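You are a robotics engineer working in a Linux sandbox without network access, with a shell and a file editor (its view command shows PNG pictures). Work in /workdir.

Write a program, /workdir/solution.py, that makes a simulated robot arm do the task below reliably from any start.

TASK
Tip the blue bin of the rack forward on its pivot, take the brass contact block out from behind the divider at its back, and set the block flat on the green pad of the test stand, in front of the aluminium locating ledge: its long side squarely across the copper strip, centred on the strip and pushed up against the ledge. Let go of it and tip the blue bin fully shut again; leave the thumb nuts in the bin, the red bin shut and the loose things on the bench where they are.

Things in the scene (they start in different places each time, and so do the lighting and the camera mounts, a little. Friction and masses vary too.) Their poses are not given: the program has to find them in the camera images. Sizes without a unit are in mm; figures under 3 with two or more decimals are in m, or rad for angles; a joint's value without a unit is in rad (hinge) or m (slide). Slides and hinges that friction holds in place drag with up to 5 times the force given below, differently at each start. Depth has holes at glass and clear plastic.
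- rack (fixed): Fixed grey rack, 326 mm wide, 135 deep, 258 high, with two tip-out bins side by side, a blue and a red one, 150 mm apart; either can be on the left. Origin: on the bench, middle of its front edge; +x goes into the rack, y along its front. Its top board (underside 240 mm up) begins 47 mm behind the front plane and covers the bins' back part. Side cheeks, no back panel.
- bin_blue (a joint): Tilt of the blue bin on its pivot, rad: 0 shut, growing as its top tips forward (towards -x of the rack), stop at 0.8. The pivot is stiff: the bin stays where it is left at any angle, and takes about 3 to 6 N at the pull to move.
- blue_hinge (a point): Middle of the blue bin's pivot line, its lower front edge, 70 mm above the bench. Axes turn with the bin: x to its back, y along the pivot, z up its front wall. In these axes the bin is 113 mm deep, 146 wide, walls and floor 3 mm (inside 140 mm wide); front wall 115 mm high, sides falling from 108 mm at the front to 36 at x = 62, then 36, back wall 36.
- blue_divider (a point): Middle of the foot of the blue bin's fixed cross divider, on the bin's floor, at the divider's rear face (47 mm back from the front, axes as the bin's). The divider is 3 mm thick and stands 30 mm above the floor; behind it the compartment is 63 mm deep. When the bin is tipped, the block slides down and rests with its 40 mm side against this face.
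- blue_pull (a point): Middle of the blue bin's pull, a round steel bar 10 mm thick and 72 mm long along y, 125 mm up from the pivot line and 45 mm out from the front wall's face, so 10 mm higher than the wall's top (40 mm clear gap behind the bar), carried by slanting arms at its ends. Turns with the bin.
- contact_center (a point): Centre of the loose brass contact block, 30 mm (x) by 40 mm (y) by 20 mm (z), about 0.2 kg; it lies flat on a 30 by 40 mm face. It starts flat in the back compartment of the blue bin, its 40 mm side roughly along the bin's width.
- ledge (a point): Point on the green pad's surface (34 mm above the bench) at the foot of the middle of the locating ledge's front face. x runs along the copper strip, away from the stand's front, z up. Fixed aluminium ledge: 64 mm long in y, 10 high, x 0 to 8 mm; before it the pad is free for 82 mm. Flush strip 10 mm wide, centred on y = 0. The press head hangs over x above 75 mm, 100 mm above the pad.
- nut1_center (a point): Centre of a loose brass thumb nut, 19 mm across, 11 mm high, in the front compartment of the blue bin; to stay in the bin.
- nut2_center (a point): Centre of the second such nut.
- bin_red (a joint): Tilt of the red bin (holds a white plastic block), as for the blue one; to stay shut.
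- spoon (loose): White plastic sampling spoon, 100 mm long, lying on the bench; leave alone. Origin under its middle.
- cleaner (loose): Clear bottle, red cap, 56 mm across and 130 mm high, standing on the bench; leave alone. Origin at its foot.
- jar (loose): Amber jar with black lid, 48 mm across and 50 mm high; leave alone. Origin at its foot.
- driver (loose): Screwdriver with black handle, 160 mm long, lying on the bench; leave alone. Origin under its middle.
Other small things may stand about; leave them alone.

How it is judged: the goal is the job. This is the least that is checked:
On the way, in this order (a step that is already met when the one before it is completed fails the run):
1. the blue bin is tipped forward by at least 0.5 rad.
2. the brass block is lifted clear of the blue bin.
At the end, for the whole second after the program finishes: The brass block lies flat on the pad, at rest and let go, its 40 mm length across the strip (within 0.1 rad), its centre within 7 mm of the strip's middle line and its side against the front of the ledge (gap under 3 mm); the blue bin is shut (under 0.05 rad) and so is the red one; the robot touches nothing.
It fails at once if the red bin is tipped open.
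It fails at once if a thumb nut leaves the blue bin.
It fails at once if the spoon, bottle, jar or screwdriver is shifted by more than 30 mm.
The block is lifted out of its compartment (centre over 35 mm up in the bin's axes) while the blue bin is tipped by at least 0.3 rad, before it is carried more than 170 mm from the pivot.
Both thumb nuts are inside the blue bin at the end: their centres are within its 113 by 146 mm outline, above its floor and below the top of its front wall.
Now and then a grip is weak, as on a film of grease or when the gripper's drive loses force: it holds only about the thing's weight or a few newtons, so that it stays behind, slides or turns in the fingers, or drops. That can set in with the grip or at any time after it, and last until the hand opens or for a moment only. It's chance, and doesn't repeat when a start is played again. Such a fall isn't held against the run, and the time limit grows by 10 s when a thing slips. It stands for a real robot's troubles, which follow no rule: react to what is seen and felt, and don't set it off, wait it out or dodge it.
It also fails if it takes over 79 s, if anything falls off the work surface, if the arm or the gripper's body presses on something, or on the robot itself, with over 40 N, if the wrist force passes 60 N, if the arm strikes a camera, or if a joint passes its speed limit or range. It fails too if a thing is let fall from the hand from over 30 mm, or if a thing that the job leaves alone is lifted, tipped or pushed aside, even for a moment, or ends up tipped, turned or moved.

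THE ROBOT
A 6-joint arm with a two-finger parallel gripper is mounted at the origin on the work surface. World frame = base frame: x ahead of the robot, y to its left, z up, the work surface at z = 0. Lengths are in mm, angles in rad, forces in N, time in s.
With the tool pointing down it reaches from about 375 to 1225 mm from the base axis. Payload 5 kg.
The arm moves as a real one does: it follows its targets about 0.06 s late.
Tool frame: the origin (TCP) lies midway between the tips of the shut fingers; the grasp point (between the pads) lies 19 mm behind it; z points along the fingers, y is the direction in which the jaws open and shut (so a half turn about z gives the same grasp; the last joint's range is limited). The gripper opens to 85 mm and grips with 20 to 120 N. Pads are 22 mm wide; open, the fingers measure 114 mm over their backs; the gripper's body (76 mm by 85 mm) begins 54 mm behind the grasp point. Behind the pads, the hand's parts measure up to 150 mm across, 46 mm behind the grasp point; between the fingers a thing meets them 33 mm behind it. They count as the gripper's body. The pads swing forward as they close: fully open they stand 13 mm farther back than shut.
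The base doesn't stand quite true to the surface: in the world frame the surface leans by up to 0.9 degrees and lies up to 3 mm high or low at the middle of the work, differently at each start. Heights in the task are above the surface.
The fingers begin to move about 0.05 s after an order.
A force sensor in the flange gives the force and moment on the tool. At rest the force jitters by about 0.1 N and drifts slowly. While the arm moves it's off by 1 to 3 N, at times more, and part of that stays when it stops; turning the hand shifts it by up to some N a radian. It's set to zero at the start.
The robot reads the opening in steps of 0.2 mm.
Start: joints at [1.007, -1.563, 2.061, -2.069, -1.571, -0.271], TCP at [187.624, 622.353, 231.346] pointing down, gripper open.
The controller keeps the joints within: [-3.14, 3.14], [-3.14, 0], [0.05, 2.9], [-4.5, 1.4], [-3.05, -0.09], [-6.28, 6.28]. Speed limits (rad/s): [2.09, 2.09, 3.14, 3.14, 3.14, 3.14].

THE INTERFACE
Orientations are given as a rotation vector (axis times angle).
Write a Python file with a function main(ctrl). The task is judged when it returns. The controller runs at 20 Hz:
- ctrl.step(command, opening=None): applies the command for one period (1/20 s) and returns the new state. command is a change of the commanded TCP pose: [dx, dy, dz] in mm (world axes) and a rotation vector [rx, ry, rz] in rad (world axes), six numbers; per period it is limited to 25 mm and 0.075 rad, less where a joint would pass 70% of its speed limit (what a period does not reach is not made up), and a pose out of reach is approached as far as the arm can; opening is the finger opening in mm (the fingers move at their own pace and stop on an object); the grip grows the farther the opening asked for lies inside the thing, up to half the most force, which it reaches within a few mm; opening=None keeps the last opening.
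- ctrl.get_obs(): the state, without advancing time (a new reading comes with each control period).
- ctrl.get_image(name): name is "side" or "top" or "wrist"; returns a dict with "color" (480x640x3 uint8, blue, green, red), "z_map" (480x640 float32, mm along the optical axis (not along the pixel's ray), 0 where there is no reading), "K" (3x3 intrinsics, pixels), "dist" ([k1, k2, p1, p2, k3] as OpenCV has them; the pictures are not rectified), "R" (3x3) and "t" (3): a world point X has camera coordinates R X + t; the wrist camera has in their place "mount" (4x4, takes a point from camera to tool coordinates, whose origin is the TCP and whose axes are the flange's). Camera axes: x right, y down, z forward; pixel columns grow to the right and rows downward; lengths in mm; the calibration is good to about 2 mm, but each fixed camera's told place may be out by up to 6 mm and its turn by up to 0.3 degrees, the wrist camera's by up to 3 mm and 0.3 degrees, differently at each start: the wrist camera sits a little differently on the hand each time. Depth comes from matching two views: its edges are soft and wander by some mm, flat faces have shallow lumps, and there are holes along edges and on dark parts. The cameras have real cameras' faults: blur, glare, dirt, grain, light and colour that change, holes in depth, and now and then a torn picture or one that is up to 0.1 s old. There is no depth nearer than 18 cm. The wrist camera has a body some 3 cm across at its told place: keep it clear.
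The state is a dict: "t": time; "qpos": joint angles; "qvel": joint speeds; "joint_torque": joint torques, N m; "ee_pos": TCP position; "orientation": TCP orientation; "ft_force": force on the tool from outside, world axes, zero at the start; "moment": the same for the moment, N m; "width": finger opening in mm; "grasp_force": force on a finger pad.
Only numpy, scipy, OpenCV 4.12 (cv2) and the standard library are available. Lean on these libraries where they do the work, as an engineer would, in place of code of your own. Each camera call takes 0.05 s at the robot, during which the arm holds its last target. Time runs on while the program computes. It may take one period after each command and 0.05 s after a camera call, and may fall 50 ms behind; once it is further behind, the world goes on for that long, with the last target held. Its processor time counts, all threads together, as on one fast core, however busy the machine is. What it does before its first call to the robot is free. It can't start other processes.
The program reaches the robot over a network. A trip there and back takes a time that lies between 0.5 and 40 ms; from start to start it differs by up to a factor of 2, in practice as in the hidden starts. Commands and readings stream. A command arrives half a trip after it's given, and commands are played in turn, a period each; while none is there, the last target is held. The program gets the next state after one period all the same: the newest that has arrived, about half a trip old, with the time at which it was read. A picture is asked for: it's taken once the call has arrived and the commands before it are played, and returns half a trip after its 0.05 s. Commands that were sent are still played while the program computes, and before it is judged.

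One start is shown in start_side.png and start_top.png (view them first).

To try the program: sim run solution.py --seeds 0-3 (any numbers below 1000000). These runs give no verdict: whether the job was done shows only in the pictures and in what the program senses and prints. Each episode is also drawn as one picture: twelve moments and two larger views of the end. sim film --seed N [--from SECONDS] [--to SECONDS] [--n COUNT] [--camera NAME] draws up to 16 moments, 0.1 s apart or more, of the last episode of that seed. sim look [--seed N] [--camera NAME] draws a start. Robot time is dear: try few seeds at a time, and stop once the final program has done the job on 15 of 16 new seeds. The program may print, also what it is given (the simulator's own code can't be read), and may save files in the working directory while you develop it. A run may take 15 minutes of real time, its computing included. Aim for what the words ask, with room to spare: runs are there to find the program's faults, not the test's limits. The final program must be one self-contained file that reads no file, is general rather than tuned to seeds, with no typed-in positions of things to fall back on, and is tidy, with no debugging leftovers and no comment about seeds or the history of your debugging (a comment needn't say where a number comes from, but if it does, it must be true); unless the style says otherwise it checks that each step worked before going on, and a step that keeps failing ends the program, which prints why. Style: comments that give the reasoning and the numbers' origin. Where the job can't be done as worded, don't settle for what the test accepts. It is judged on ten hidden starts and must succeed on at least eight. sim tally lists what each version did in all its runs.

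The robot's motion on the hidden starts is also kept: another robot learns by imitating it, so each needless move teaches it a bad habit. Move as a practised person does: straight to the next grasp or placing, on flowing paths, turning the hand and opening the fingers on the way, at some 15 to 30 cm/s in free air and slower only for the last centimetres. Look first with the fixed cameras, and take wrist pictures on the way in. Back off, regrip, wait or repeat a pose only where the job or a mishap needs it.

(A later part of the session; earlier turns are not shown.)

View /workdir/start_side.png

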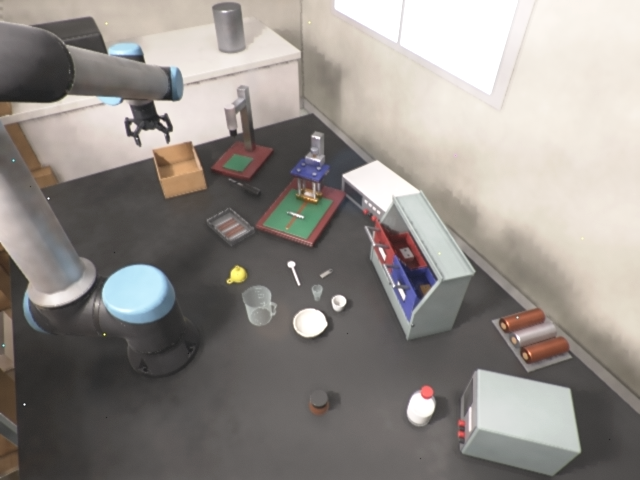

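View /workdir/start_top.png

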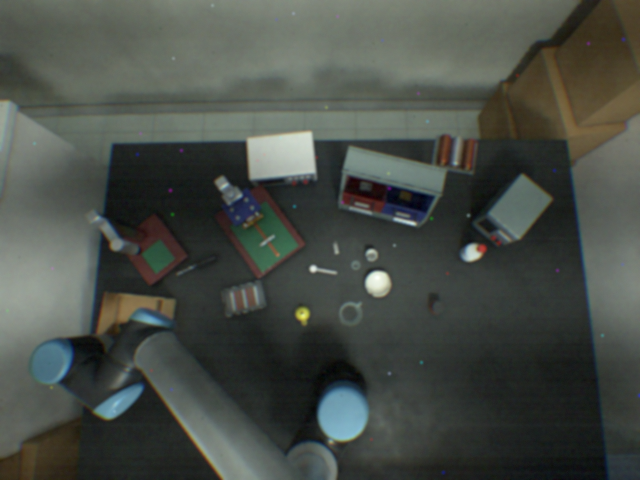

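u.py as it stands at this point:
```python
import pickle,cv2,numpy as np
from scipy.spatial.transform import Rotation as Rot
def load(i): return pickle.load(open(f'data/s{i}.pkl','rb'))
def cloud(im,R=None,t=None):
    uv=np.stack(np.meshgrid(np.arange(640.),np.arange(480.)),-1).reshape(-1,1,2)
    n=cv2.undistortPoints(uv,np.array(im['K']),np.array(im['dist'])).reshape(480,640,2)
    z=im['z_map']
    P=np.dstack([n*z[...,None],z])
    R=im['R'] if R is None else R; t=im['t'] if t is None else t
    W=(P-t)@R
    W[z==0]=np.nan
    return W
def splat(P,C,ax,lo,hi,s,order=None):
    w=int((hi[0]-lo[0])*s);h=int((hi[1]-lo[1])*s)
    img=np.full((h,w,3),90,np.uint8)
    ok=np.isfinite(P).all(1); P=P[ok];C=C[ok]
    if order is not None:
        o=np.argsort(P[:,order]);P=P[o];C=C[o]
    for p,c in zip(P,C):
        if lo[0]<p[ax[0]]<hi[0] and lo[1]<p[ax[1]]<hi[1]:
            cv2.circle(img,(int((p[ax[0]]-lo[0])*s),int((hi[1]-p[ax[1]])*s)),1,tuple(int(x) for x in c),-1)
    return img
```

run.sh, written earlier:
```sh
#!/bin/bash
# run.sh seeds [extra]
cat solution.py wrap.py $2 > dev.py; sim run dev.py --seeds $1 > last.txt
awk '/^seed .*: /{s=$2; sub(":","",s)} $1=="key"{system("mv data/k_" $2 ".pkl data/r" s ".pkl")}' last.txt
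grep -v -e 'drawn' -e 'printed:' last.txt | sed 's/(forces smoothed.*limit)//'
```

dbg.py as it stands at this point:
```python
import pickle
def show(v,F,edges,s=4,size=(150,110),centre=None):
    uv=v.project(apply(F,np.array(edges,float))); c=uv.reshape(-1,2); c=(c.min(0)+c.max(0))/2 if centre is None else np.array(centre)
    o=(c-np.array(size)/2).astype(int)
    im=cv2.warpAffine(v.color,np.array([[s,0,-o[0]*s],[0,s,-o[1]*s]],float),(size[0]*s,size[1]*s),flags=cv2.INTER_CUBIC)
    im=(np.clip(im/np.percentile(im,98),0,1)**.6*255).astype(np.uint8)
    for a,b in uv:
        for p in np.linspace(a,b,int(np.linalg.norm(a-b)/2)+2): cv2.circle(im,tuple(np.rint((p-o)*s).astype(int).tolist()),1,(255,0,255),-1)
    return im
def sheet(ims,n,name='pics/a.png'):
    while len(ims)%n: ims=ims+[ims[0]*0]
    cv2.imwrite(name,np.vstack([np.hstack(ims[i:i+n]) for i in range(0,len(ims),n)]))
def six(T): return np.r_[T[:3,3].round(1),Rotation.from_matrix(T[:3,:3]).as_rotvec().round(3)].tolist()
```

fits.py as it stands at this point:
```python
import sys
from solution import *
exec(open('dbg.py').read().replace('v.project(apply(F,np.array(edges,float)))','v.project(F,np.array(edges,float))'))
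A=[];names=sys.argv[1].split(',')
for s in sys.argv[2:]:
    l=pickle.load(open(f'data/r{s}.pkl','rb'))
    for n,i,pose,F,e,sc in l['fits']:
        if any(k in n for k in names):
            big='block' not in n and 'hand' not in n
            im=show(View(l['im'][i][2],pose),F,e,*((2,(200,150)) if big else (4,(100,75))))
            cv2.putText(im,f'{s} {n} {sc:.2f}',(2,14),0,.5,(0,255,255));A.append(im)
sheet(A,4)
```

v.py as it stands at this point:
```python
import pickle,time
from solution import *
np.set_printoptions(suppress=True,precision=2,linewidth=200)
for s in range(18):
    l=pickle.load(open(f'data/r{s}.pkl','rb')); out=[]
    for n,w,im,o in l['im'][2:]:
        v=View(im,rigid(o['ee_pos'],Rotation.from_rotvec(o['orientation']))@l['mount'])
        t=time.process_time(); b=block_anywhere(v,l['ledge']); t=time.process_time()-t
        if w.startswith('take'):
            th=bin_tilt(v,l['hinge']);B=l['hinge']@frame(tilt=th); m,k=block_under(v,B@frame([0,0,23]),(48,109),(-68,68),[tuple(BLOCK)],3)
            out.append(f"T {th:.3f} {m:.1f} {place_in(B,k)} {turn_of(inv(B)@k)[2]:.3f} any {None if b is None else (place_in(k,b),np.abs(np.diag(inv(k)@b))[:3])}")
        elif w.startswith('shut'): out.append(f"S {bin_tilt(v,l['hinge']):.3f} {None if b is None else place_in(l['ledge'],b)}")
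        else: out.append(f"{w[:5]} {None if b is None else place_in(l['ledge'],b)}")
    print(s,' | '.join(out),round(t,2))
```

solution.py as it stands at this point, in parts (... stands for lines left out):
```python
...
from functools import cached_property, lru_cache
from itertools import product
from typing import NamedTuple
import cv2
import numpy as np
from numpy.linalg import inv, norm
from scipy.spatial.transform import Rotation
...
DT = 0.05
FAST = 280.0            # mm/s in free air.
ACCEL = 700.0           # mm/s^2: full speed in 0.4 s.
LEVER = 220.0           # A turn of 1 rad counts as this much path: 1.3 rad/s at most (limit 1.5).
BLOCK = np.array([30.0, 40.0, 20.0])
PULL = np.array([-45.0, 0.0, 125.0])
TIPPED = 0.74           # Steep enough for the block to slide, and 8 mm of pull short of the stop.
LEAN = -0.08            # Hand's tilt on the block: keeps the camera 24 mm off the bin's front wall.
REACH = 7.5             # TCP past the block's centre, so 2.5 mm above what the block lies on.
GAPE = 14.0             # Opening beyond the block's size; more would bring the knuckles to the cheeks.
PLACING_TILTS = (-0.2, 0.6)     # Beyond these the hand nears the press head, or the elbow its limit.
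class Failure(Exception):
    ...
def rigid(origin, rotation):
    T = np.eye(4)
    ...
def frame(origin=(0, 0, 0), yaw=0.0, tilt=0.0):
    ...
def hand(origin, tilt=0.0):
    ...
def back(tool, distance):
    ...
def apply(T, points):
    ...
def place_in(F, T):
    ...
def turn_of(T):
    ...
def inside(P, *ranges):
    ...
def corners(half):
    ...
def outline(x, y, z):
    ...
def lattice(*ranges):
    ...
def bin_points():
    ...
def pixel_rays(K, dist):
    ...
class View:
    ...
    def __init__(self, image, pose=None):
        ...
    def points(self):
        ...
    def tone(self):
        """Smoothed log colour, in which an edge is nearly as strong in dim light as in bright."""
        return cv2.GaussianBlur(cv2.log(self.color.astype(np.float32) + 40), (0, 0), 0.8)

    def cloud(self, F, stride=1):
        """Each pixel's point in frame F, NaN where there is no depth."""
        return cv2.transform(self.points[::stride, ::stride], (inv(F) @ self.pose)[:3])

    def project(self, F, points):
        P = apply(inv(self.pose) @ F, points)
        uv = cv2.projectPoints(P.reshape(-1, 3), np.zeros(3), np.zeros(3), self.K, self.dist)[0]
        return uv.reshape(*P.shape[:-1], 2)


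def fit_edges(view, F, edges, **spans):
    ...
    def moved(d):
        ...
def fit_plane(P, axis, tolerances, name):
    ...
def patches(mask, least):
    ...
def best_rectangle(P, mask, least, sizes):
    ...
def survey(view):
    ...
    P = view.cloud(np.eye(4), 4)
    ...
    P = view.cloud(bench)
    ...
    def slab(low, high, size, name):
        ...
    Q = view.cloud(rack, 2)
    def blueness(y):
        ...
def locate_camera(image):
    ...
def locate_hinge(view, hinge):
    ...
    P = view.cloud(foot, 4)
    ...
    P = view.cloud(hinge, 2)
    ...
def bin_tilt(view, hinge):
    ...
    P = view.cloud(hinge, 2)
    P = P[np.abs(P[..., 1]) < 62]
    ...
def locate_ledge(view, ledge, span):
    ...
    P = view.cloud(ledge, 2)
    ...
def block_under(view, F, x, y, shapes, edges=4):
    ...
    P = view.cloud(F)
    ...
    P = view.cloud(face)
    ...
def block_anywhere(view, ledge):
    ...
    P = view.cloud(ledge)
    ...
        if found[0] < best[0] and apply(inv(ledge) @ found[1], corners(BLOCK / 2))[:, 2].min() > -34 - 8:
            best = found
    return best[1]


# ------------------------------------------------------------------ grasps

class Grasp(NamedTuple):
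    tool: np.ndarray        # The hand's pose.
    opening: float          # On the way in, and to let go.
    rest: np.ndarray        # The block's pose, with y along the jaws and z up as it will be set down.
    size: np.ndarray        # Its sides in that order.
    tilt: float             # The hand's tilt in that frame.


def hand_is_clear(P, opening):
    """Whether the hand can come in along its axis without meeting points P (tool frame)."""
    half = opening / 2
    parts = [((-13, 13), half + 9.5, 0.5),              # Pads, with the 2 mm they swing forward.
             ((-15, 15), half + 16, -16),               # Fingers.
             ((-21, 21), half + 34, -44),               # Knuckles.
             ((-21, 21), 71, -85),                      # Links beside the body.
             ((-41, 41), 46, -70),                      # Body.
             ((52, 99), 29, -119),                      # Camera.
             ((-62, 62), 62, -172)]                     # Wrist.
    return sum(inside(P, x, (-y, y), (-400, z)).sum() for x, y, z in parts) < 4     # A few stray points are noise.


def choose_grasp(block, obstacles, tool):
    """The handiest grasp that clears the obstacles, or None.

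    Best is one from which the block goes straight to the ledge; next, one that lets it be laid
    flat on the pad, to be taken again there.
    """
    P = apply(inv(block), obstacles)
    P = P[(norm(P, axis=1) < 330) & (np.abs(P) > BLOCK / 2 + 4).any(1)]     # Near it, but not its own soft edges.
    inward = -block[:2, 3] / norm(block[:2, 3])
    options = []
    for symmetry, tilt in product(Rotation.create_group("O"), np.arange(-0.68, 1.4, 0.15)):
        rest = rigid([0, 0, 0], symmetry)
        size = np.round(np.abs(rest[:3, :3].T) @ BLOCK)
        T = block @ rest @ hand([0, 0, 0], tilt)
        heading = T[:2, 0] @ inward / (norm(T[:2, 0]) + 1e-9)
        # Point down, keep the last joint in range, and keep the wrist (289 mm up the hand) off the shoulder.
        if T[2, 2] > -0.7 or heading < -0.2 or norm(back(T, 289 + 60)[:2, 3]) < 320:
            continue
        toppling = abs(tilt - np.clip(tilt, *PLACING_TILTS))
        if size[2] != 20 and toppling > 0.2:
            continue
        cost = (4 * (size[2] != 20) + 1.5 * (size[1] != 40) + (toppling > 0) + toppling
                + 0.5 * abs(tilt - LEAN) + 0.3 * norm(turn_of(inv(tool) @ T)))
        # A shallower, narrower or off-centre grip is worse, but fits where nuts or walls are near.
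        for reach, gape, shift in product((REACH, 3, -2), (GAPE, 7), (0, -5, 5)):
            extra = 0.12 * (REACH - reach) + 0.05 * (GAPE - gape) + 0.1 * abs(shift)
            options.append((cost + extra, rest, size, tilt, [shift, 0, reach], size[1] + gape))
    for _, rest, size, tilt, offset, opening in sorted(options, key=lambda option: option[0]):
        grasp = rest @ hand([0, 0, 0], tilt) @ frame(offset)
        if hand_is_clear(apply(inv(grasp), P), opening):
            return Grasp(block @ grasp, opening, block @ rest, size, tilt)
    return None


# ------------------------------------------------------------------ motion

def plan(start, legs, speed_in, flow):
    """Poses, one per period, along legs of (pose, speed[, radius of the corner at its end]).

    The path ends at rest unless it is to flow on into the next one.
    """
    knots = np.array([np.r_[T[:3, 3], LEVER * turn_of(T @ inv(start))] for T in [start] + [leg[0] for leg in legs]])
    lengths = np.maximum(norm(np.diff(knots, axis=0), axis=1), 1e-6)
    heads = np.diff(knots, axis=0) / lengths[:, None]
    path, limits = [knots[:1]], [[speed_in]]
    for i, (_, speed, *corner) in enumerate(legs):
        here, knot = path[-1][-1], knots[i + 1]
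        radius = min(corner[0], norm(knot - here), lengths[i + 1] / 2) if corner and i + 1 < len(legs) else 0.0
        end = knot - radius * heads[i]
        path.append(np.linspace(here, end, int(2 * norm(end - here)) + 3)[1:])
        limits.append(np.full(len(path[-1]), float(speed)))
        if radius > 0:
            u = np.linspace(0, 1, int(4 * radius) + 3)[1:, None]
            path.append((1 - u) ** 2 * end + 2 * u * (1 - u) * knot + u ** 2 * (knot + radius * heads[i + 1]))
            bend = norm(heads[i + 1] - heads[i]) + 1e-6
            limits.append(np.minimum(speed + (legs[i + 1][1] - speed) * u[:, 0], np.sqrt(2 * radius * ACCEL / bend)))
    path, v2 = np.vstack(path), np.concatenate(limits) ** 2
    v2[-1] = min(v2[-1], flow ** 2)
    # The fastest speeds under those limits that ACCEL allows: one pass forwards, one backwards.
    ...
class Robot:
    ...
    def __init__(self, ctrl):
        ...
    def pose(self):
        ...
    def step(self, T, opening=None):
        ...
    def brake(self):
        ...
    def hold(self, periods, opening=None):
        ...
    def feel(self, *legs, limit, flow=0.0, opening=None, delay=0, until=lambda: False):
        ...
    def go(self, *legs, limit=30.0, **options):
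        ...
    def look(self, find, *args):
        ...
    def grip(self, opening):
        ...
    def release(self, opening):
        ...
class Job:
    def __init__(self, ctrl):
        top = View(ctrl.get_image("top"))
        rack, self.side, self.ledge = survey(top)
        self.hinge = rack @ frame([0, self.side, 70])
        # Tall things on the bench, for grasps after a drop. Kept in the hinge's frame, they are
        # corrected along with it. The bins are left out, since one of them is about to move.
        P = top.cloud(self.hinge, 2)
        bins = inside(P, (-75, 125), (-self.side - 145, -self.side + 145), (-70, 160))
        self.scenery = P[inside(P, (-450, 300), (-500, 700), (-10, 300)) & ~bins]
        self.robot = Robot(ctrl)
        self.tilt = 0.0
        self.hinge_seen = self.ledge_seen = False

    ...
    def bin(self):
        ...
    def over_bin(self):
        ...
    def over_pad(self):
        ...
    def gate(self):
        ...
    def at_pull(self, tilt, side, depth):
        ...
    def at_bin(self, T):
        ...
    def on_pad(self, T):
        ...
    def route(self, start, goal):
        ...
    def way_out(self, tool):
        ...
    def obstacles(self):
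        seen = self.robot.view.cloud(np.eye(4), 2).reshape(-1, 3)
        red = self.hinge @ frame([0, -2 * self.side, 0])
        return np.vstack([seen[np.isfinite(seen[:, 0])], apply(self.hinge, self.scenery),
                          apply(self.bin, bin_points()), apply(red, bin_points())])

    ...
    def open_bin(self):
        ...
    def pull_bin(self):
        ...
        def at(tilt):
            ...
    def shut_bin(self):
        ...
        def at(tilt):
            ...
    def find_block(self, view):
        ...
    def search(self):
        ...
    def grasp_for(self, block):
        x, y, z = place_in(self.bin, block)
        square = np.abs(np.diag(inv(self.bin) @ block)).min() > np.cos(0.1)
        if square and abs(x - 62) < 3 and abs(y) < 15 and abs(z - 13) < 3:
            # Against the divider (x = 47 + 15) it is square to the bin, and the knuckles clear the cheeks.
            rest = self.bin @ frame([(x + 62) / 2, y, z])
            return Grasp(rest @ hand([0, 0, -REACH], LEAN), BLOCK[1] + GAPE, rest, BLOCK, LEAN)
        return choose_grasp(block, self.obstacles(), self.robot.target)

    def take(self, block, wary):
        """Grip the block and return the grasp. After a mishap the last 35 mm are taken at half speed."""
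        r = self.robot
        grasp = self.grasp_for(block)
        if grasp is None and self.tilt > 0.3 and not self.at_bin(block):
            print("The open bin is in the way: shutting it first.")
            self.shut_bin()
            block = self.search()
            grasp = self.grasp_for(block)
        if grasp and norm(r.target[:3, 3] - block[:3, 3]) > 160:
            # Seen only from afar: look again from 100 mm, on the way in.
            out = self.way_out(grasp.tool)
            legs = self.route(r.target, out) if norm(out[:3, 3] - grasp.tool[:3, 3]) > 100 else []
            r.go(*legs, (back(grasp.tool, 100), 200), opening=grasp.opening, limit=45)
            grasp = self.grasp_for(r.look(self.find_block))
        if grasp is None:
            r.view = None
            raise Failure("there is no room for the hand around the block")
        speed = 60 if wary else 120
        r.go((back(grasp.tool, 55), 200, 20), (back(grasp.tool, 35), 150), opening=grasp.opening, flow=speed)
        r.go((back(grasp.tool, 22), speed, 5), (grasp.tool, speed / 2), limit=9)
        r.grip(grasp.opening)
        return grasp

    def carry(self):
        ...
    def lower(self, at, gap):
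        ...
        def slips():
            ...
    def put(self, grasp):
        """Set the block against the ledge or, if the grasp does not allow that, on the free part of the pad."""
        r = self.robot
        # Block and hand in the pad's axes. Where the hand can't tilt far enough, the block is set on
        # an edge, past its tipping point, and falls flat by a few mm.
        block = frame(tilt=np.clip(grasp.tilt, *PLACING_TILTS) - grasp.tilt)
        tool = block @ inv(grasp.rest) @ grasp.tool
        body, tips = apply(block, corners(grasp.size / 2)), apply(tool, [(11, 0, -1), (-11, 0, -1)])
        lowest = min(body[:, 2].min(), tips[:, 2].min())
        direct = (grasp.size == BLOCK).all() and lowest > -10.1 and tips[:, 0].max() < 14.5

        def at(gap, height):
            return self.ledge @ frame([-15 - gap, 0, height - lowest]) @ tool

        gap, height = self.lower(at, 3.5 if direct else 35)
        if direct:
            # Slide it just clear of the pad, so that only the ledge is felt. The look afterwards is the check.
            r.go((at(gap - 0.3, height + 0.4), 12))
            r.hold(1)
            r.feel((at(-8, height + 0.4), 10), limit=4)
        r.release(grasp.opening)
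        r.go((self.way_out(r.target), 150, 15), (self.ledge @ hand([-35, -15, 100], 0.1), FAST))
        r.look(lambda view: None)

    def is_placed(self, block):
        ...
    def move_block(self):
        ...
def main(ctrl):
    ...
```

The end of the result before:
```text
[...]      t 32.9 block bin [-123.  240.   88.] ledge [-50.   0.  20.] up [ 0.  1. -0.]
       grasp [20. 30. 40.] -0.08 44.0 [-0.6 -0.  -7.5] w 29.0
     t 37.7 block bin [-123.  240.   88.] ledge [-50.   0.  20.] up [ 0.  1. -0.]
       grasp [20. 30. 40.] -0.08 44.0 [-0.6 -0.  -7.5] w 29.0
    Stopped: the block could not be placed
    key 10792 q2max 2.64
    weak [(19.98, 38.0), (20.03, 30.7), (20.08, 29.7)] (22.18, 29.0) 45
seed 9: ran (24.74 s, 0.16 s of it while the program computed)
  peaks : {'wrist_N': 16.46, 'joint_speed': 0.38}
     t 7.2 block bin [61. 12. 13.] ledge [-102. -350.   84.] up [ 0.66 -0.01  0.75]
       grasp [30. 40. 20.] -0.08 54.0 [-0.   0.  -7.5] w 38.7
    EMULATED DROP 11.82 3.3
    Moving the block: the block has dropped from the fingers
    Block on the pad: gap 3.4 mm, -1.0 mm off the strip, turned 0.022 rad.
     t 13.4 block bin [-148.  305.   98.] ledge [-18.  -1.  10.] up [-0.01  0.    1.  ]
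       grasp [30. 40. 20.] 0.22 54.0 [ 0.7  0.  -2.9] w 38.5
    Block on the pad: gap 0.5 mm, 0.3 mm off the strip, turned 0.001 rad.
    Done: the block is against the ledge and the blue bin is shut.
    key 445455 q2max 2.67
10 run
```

```bash
cd /workdir; cat > v.py <<'E'
import pickle,time
from solution import *
exec(open('dbg.py').read().replace('v.project(apply(F,np.array(edges,float)))','v.project(F,np.array(edges,float))'))
np.set_printoptions(suppress=True,precision=2,linewidth=200)
A=[];B=[]
for s in (1,2,3):
    l=pickle.load(open(f'data/r{s}.pkl','rb'))
    n,w,im,o=l['im'][-1]; T=rigid(o['ee_pos'],Rotation.from_rotvec(o['orientation']))
    v=View(im,T@l['mount']); b=block_anywhere(v,l['ledge']); bn=l['hinge']@frame(tilt=l['tilt'])
    print((inv(bn)@b))
    A.append(show(v,b,outline((-15,15),(-20,20),10)+outline((-15,15),(-20,20),-10),3,(200,150)))
    from u import splat
    P=v.cloud(bn); m=inside(P,(-10,120),(-60,60),(-10,120))
    B.append(np.hstack([splat(P[m],v.color[m],(0,2),(-10,-10),(60,80),3.0)[:270,:200],splat(P[m&(P[...,0]<42)&(P[...,0]>5)],v.color[m&(P[...,0]<42)&(P[...,0]>5)],(1,2),(-67,-10),(67,80),3.0)[:270,:400]]))
cv2.imwrite('pics/a.png',np.vstack([np.hstack(A),np.hstack(B)]))
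E
python3 v.py
```

View /workdir/pics/a.png

```text
[[-0.02 -0.01 -1.   12.41]
 [ 0.29  0.96 -0.02 -1.95]
 [ 0.96 -0.29 -0.01 22.45]
 [ 0.    0.    0.    1.  ]]
[[ 1.   -0.01 -0.03 17.48]
 [ 0.02  0.95  0.31 -0.67]
 [ 0.03 -0.32  0.95 18.01]
 [ 0.    0.    0.    1.  ]]
[[ 1.   -0.01 -0.   17.62]
 [ 0.01  1.   -0.01 -7.74]
 [ 0.    0.01  1.   23.66]
 [ 0.    0.    0.    1.  ]]
```

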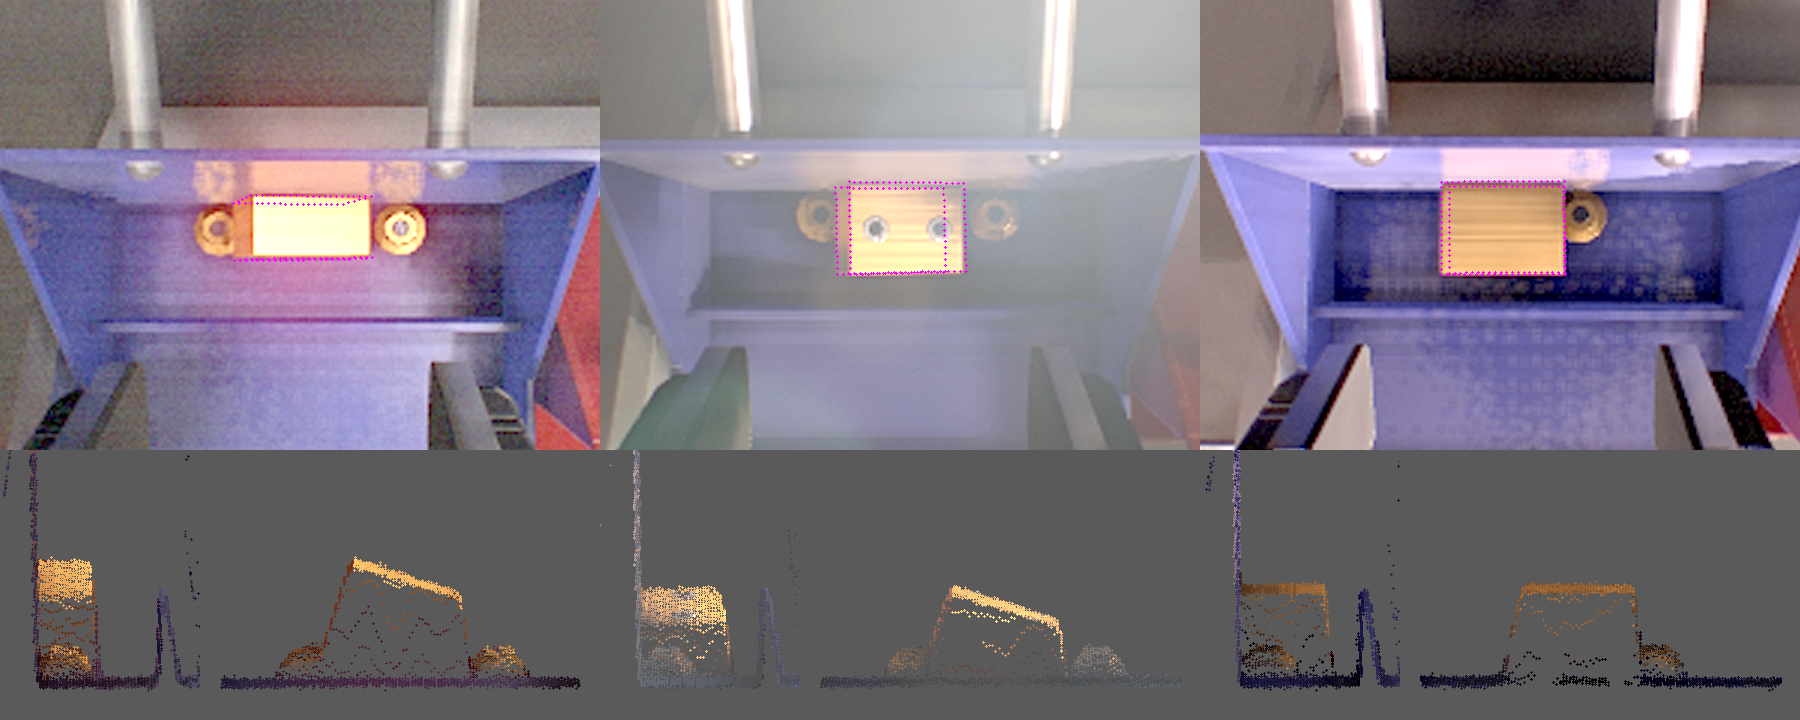

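```bash
cd /workdir; python3 - <<'E'
s=open('solution.py').read()
def rep(a,b):
    global s
    assert s.count(a)==1,(s.count(a),a)
    s=s.replace(a,b)
rep('''    def project(self, F, points):''','''    def solid(self, F, step):
        """Points in frame F, without those that soft edges smear through the air (depth steps over `step`)."""
        rough = cv2.morphologyEx(self.depth, cv2.MORPH_GRADIENT, np.ones((3, 3)))
        return self.cloud(F, 2)[((self.depth > 0) & (rough < step))[::2, ::2]]

    def project(self, F, points):''')
rep("P = top.cloud(self.hinge, 2)","P = top.solid(self.hinge, 25)")
rep('''        seen = self.robot.view.cloud(np.eye(4), 2).reshape(-1, 3)
''','')
rep("seen[np.isfinite(seen[:, 0])]","self.robot.view.solid(np.eye(4), 5)")
a=s.index("class Grasp("); b=s.index("# ------------------------------------------------------------------ motion")
s=s[:a]+'''class Grasp(NamedTuple):
    tool: np.ndarray        # The hand's pose.
    opening: float          # On the way in, and to let go.
    rest: np.ndarray        # The block's pose, with y along the jaws and z up as it will be set down.
    size: np.ndarray        # Its sides in that order.
    tilt: float             # The hand's tilt in that frame.
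    askew: bool = False     # The jaws are not square to the block, so its pose in the hand is unsure.


def hand_parts(opening):
    """Boxes (tool frame) that the hand sweeps as it comes in along its axis, with 1 to 8 mm to spare."""
    half = opening / 2
    parts = [((-12, 12), half + 8.5, -0.5),     # Pads; on the block their tips are 2 mm short of the TCP.
             ((-15, 15), half + 16, -16),       # Fingers.
             ((-21, 21), half + 34, -46),       # Knuckles.
             ((-21, 21), 70, -85),              # Links beside the body.
             ((-41, 41), 46, -70),              # Body.
             ((52, 99), 29, -119),              # Camera.
             ((-62, 62), 62, -172)]             # Wrist.
    return [(x, (-y, y), (-330, z)) for x, y, z in parts]


def choose_grasp(block, obstacles, tool, level):
    """The handiest grasp that clears the obstacles, or None. `level` is the support's up direction.

    Best is one from which the block goes straight to the ledge; next, one that lets it be laid
    flat on the pad, to be taken again there; last, one that only moves it there as it stands.
    """
    P = apply(inv(block), obstacles)
    P = P[(norm(P, axis=1) < 330) & (np.abs(P) > BLOCK / 2 + 3).any(1)]     # Near it, but not its own.
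    P = P[np.unique(np.round(P / 2.5) @ [1, 1e3, 1e6], return_index=True)[1]].astype(np.float32)
    inward = -block[:2, 3] / norm(block[:2, 3])
    approaches = []
    for symmetry in Rotation.create_group("O"):
        rest = rigid([0, 0, 0], symmetry)
        size = np.round(np.abs(rest[:3, :3].T) @ BLOCK)
        # A block propped on a nut lies askew, and a hand square to it may not fit between the walls.
        jaws = (block @ rest)[:3, 1]
        slope = jaws @ level
        if abs(slope) > 0.6:
            continue
        for share, tilt in product((0, 0.5, 1) if abs(slope) > 0.1 else (0,), np.arange(-0.68, 1.4, 0.15)):
            toppling = abs(tilt - np.clip(tilt, *PLACING_TILTS))
            T = rigid([0, 0, 0], Rotation.from_rotvec(share * slope * block[:3, :3].T @ np.cross(level, jaws)))
            T = T @ rest @ hand([0, 0, 0], tilt)
            world = block @ T
            heading = world[:2, 0] @ inward / (norm(world[:2, 0]) + 1e-9)
            # Point down, keep the last joint in range, and keep the wrist (0.3 m up the hand) off the shoulder.
            if world[2, 2] > -0.7 or heading < -0.2 or norm(back(world, 350)[:2, 3]) < 320:
                continue
            if size[2] != 20 and toppling > 0.2:
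                continue
            cost = (8 * (size[2] != 20) + 1.5 * (size[1] != 40) + (toppling > 0) + 1.5 * toppling + 2 * share
                    + 0.5 * abs(tilt - LEAN) + 0.3 * norm(turn_of(inv(tool) @ world)))
            approaches.append((cost, T, rest, size, tilt, size[1] + share * abs(slope) * 20, share > 0))
    # A shallower, narrower or off-centre grip is worse, but fits where nuts or walls are near.
    tweaks = sorted((0.12 * (REACH - reach) + 0.05 * (GAPE - gape) + 0.1 * abs(shift), gape, [shift, 0, reach])
                    for reach, gape, shift in product((REACH, 5, 2, -2), (GAPE, 7), (0, -4, 4, -8)))
    best, least = None, np.inf
    for cost, T, rest, size, tilt, width, askew in sorted(approaches, key=lambda a: a[0]):
        if cost >= least:
            break
        Q = cv2.transform(P[None], inv(T)[:3])[0]
        Q = Q[np.any([inside(Q, *np.add(box, (-9, 9))) for box in hand_parts(width + GAPE)], axis=0)]
        for extra, gape, offset in tweaks:
            if cost + extra >= least:
                break
            # One or two points in a box are noise.
            if all(inside(Q - offset, *box).sum() < 3 for box in hand_parts(width + gape)):
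                best, least = Grasp(block @ T @ frame(offset), width + gape, block @ rest, size, tilt, askew), cost + extra
    return best


'''+s[b:]
rep("return choose_grasp(block, self.obstacles(), self.robot.target)","""support = self.bin if self.at_bin(block) else self.hinge
        return choose_grasp(block, self.obstacles(), self.robot.target, support[:3, 2])""")
rep("direct = (grasp.size == BLOCK).all() and lowest","direct = (grasp.size == BLOCK).all() and not grasp.askew and lowest")
rep('''        r.grip(grasp.opening)
''','''        r.grip(grasp.opening)
        r.slipped |= grasp.askew
''')
open('solution.py','w').write(s)
E
cat > g.py <<'E'
import pickle,time,sys
from solution import *
import solution
np.set_printoptions(suppress=True,precision=2,linewidth=200)
class C:
    def __init__(s,l): s.l=l
    def get_image(s,n): return [i for i in s.l['im'] if i[0]==n][0][2]
    def get_obs(s): return s.l['im'][0][3]
for a in sys.argv[1:]:
    s,k=map(int,a.split(':'))
    l=pickle.load(open(f'data/r{s}.pkl','rb')); j=Job(C(l)); j.hinge=l['hinge']; j.ledge=l['ledge']; j.tilt=.735
    n,w,im,o=l['im'][k]; T=rigid(o['ee_pos'],Rotation.from_rotvec(o['orientation']))
    j.robot.view=v=View(im,T@l['mount']); j.robot.target=T
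    b=j.find_block(v); t=time.time(); g=j.grasp_for(b); print(s,round(time.time()-t,2),place_in(j.bin,b))
    if g: print('   ',g.size,round(g.tilt,2),g.opening,g.askew,place_in(g.rest,g.tool),'tool in bin',(inv(j.bin)@g.tool)[:3,1:].T.tolist().__repr__()[:0],(inv(j.bin)@g.tool)[:3,1:].T.ravel())
E
python3 g.py 1:-1 2:-1 3:-1 1:-2 2:-2 3:-2 8:-1
```

```text
1 0.14 [12.41 -1.95 22.45]
    [30. 40. 20.] 0.82 59.78278354033029 True [ 1.41  0.4  -1.36] tool in bin  [-0.01  1.   -0.02 -0.67 -0.02 -0.74 11.06 -1.99 20.97]
2 0.13 [17.48 -0.67 18.01]
    [30. 40. 20.] -0.38 50.150068391135974 True [ 0.74 -0.28  1.84] tool in bin  [-0.01  0.99 -0.17 -0.34 -0.16 -0.92 18.17 -0.34 19.86]
3 0.05 [17.62 -7.74 23.66]
    [30. 40. 20.] -0.38 54.0 False [-2.78 -0.   -6.96] tool in bin  [-0.01  1.    0.01 -0.37  0.   -0.93 14.84 -7.71 16.7 ]
1 0.13 [11.91 -1.97 22.48]
    [30. 40. 20.] 0.82 60.11536944365244 True [ 1.4   0.41 -1.37] tool in bin  [-0.    1.   -0.02 -0.7  -0.02 -0.71 10.51 -2.01 21.06]
2 0.14 [17.4  -0.73 18.06]
    [30. 40. 20.] -0.38 50.066517926825 True [ 0.74 -0.27  1.84] tool in bin  [ 0.01  0.99 -0.16 -0.37 -0.15 -0.92 18.14 -0.44 19.89]
3 0.05 [18.01 -8.09 23.71]
    [30. 40. 20.] -0.53 54.0 False [-3.79 -0.   -6.47] tool in bin  [-0.    1.   -0.01 -0.49 -0.01 -0.87 14.35 -8.15 17.17]
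8 0.05 [-122.63  240.61   88.1 ]
    [40. 30. 20.] 1.12 44.0 False [ 6.75  0.   -3.27] tool in bin  [  -0.48    0.76    0.44   -0.85   -0.28   -0.45 -128.99  238.5    84.74]
```

```bash
cd /workdir; ./run.sh 1-3 hook.py; ./run.sh 8-17 hook.py
```

```text
seed 1: ran (30.67 s, 0.19 s of it while the program computed)
  peaks : {'wrist_N': 17.07, 'joint_speed': 0.47}
     t 7.3 block bin [61. -5. 13.] ledge [-250. -366.   91.] up [ 0.66 -0.01  0.75]
       grasp [30. 40. 20.] -0.08 54.0 [-0.  -0.  -7.5] w 38.7
    EMULATED DROP 9.07 0.4
    Moving the block: the block has dropped from the fingers
     t 10.5 block bin [12.  1. 18.] ledge [-272. -332.   62.] up [ 0.73 -0.01 -0.68]
       grasp [30. 40. 20.] 0.97 54.0 [-1.6  0.   1.1] w 38.3
     t 18.7 block bin [-95. 376.  51.] ledge [-53.  -0.  10.] up [-0.01  0.    1.  ]
       grasp [30. 40. 20.] -0.08 54.0 [-0.6  0.  -7.5] w 38.7
    Block on the pad: gap -0.3 mm, 0.0 mm off the strip, turned 0.007 rad.
    Done: the block is against the ledge and the blue bin is shut.
    key 487729 q2max 2.7
    weak [(8.62, 2.3), (12.5, 3.3)] (12.5, 3.3) 2
seed 2: ran (33.78 s, 0.19 s of it while the program computed)
  peaks : {'wrist_N': 15.43, 'joint_speed': 0.42}
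     t 7.6 block bin [61. -1. 13.] ledge [-279. -396.   76.] up [0.67 0.01 0.74]
       grasp [30. 40. 20.] -0.08 54.0 [ 0.  -0.  -7.5] w 38.7
    EMULATED DROP 9.47 0.55
    Moving the block: the block has dropped from the fingers
     t 12.8 block bin [17.  4. 18.] ledge [-292. -361.   51.] up [ 0.69 -0.19  0.7 ]
       grasp [30. 40. 20.] -0.38 59.566891573599285 [-0.7  0.5 -1.8] w 40.0
     t 21.7 block bin [-170.  386.  122.] ledge [-49.  -0.  10.] up [0.01 0.   1.  ]
       grasp [30. 40. 20.] -0.08 54.0 [-0.6  0.  -7.5] w 38.7
    Block on the pad: gap -0.9 mm, 0.4 mm off the strip, turned 0.010 rad.
    Done: the block is against the ledge and the blue bin is shut.
    key 142420 q2max 2.73
seed 3: ran (33.22 s, 0.07 s of it while the program computed)
  peaks : {'wrist_N': 15.98, 'joint_speed': 0.44}
     t 7.6 block bin [61.  6. 13.] ledge [-305. -385.   83.] up [0.68 0.   0.73]
       grasp [30. 40. 20.] -0.08 54.0 [ 0.   0.  -7.5] w 38.5
    EMULATED DROP 9.63 0.7
    Moving the block: the block has dropped from the fingers
     t 12.8 block bin [18. -8. 24.] ledge [-340. -359.   62.] up [ 0.73 -0.    0.69]
       grasp [30. 40. 20.] -0.38 54.0 [-1.9  0.  -4.6] w 38.5
     t 20.9 block bin [-109.  439.   77.] ledge [-50.  -1.  10.] up [ 0.02 -0.01  1.  ]
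       grasp [30. 40. 20.] -0.08 54.0 [-0.6  0.  -7.5] w 38.5
    Block on the pad: gap -0.7 mm, -0.3 mm off the strip, turned 0.002 rad.
    Done: the block is against the ledge and the blue bin is shut.
    key 384700 q2max 2.74
3 run
seed 8: ran (33.43 s, 0.14 s of it while the program computed)
  peaks : {'wrist_N': 14.38, 'joint_speed': 0.59}
     t 7.0 block bin [61.  7. 13.] ledge [ -54. -296.   89.] up [ 0.67 -0.    0.75]
       grasp [30. 40. 20.] -0.08 54.0 [-0.   0.  -7.5] w 38.7
    EMULATED DROP 10.63 2.3
    Moving the block: the block has dropped from the fingers
     t 12.2 block bin [-99. 258.  67.] ledge [-15.  -7.  20.] up [ 0.  1. -0.]
       grasp [40. 30. 20.] 1.27 44.0 [ 7.2  0.  -2.2] w 29.0
     t 18.7 block bin [-133.  237.   84.] ledge [-55.   1.  10.] up [0. 0. 1.]
       grasp [30. 40. 20.] -0.08 54.0 [-0.6 -0.  -7.5] w 38.5
    Block on the pad: gap -0.1 mm, 0.3 mm off the strip, turned 0.014 rad.
    Done: the block is against the ledge and the blue bin is shut.
    key 10792 q2max 2.73
seed 9: ran (25.09 s, 0.11 s of it while the program computed)
  peaks : {'wrist_N': 11.0, 'joint_speed': 0.38}
     t 7.2 block bin [61. 12. 13.] ledge [-102. -350.   84.] up [ 0.66 -0.01  0.75]
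       grasp [30. 40. 20.] -0.08 54.0 [-0.   0.  -7.5] w 38.7
    EMULATED DROP 11.82 3.3
    Moving the block: the block has dropped from the fingers
    Block on the pad: gap 3.2 mm, -0.9 mm off the strip, turned 0.020 rad.
     t 13.4 block bin [-148.  305.   98.] ledge [-18.  -1.  10.] up [-0.01  0.    1.  ]
       grasp [30. 40. 20.] -0.08 54.0 [-0.6  0.  -7.5] w 38.7
    Block on the pad: gap -0.1 mm, 0.3 mm off the strip, turned 0.027 rad.
    Done: the block is against the ledge and the blue bin is shut.
    key 445455 q2max 2.67
seed 10: ran (25.93 s, 0.1 s of it while the program computed)
  peaks : {'wrist_N': 13.45, 'joint_speed': 0.38}
     t 7.6 block bin [62.  9. 13.] ledge [-292. -375.   88.] up [ 0.66 -0.01  0.75]
       grasp [30. 40. 20.] -0.08 54.0 [ 0.  -0.  -7.5] w 38.7
    EMULATED DROP 9.28 0.33
    Moving the block: the block has dropped from the fingers
     t 10.7 block bin [62.  9. 13.] ledge [-291. -376.   88.] up [ 0.65 -0.    0.76]
       grasp [30. 40. 20.] -0.08 54.0 [ 0.   0.  -7.5] w 38.7
    Block on the pad: gap -0.4 mm, -0.1 mm off the strip, turned 0.004 rad.
    Done: the block is against the ledge and the blue bin is shut.
    key 65686 q2max 2.64
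seed 11: ran (30.6 s, 0.31 s of it while the program computed)
  peaks : {'wrist_N': 13.13, 'joint_speed': 0.39}
     t 7.1 block bin [62. -9. 13.] ledge [ -70. -372.   86.] up [ 0.67 -0.01  0.74]
       grasp [30. 40. 20.] -0.08 54.0 [ 0.   0.  -7.5] w 38.7
    EMULATED DROP 8.92 0.48
    Moving the block: the block has dropped from the fingers
     t 10.4 block bin [17. -2. 20.] ledge [ -90. -339.   62.] up [ 0.68 -0.27  0.68]
       grasp [30. 40. 20.] -0.38 50.69562254561455 [ 0.7 -0.3  1.8] w 38.5
     t 18.8 block bin [-184.  253.  130.] ledge [-49.  -0.  10.] up [ 0.01 -0.01  1.  ]
       grasp [30. 40. 20.] -0.08 54.0 [-0.6  0.  -7.5] w 38.7
    Block on the pad: gap 0.5 mm, 0.8 mm off the strip, turned 0.006 rad.
    Done: the block is against the ledge and the blue bin is shut.
    key 498720 q2max 2.73
seed 12: ran (33.01 s, 0.2 s of it while the program computed)
  peaks : {'wrist_N': 21.88, 'joint_speed': 0.45}
     t 7.3 block bin [60. -1. 13.] ledge [-280. -371.   94.] up [ 0.68 -0.02  0.74]
       grasp [30. 40. 20.] -0.08 54.0 [ 0.   0.  -7.5] w 38.5
    EMULATED DROP 9.23 0.62
    Moving the block: the block has dropped from the fingers
     t 12.6 block bin [18. -4. 13.] ledge [-298. -344.   66.] up [ 0.7  -0.01  0.71]
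       grasp [30. 40. 20.] -0.38 54.0 [0.7 0.  1.9] w 38.0
     t 20.6 block bin [-153.  371.  107.] ledge [-50.  -0.  10.] up [ 0.   -0.02  1.  ]
       grasp [30. 40. 20.] -0.08 54.0 [-0.6  0.  -7.5] w 38.5
    Block on the pad: gap -0.9 mm, -0.2 mm off the strip, turned 0.003 rad.
    Done: the block is against the ledge and the blue bin is shut.
    key 230191 q2max 2.78
seed 13: stopped at 14.21 s: the force at the wrist passed 60 N (14.21 s, 0.2 s of it while the program computed)
  peaks : {'wrist_N': 63.69, 'joint_speed': 0.4}
     t 7.4 block bin [61.  8. 13.] ledge [-211. -363.   92.] up [ 0.66 -0.    0.75]
       grasp [30. 40. 20.] -0.08 54.0 [-0.   0.  -7.5] w 38.5
    EMULATED DROP 9.57 0.8
    Moving the block: the block has dropped from the fingers
     t 11.2 block bin [-253.   56.  146.] ledge [-329.  -58.  -18.] up [0.   0.01 1.  ]
    key 422087 q2max 2.71
seed 14: ran (33.18 s, 0.24 s of it while the program computed)
  peaks : {'wrist_N': 13.92, 'joint_speed': 0.44}
     t 7.2 block bin [61. -2. 13.] ledge [-217. -356.   87.] up [ 0.67 -0.01  0.74]
       grasp [30. 40. 20.] -0.08 54.0 [ 0.   0.  -7.5] w 38.7
    EMULATED DROP 9.58 1.05
    Moving the block: the block has dropped from the fingers
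     t 11.2 block bin [-98. 168.  13.] ledge [-133. -167.  -19.] up [ 1.   -0.01  0.  ]
       grasp [30. 40. 20.] 0.82 54.0 [ 5.5  0.  -5.1] w 38.7
     t 21.2 block bin [-153.  315.  102.] ledge [-52.  -1.  10.] up [ 0.   -0.02  1.  ]
       grasp [30. 40. 20.] -0.08 54.0 [-0.6 -0.  -7.5] w 38.7
    Block on the pad: gap -1.1 mm, -1.0 mm off the strip, turned 0.008 rad.
    Done: the block is against the ledge and the blue bin is shut.
    key 154983 q2max 2.69
seed 15: ran (24.11 s, 0.12 s of it while the program computed)
  peaks : {'wrist_N': 14.54, 'joint_speed': 0.36}
     t 7.0 block bin [ 61. -11.  13.] ledge [ -56. -316.   94.] up [0.66 0.01 0.75]
       grasp [30. 40. 20.] -0.08 54.0 [ 0.  -0.  -7.5] w 38.7
    EMULATED DROP 10.17 1.8
    Moving the block: the block has dropped from the fingers
     t 11.1 block bin [-143.  206.   93.] ledge [-30. -18.  16.] up [0.01 0.01 1.  ]
       grasp [30. 40. 20.] -0.08 54.0 [-0.6 -0.  -7.5] w 38.5
    Block on the pad: gap -0.4 mm, 0.2 mm off the strip, turned 0.011 rad.
    Done: the block is against the ledge and the blue bin is shut.
    key 415593 q2max 2.66
seed 16: ran (27.29 s, 0.22 s of it while the program computed)
  peaks : {'wrist_N': 11.68, 'joint_speed': 0.41}
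     t 7.6 block bin [61. 12. 13.] ledge [-243. -364.   91.] up [ 0.67 -0.01  0.74]
       grasp [30. 40. 20.] -0.08 54.0 [ 0.  -0.  -7.5] w 38.5
    EMULATED DROP 12.01 3.0
    Moving the block: the block has dropped from the fingers
     t 13.3 block bin [-120.  396.   80.] ledge [-17.  -8.  15.] up [ 0.13 -0.21  0.97]
       grasp [30. 40. 20.] -0.08 54.0 [-0.4  0.  -5. ] w 38.3
    Block on the pad: gap -0.3 mm, 0.4 mm off the strip, turned 0.002 rad.
    Done: the block is against the ledge and the blue bin is shut.
    key 543308 q2max 2.69
seed 17: ran (23.48 s, 0.06 s of it while the program computed)
  peaks : {'wrist_N': 18.2, 'joint_speed': 0.38}
     t 7.2 block bin [60.  7. 13.] ledge [-141. -352.   93.] up [0.67 0.01 0.74]
       grasp [30. 40. 20.] -0.08 54.0 [ 0.   0.  -7.5] w 38.5
    EMULATED DROP 12.16 3.6
    Block on the pad: gap -0.7 mm, 0.7 mm off the strip, turned 0.004 rad.
    Done: the block is against the ledge and the blue bin is shut.
    key 450012 q2max 2.67
10 run
```

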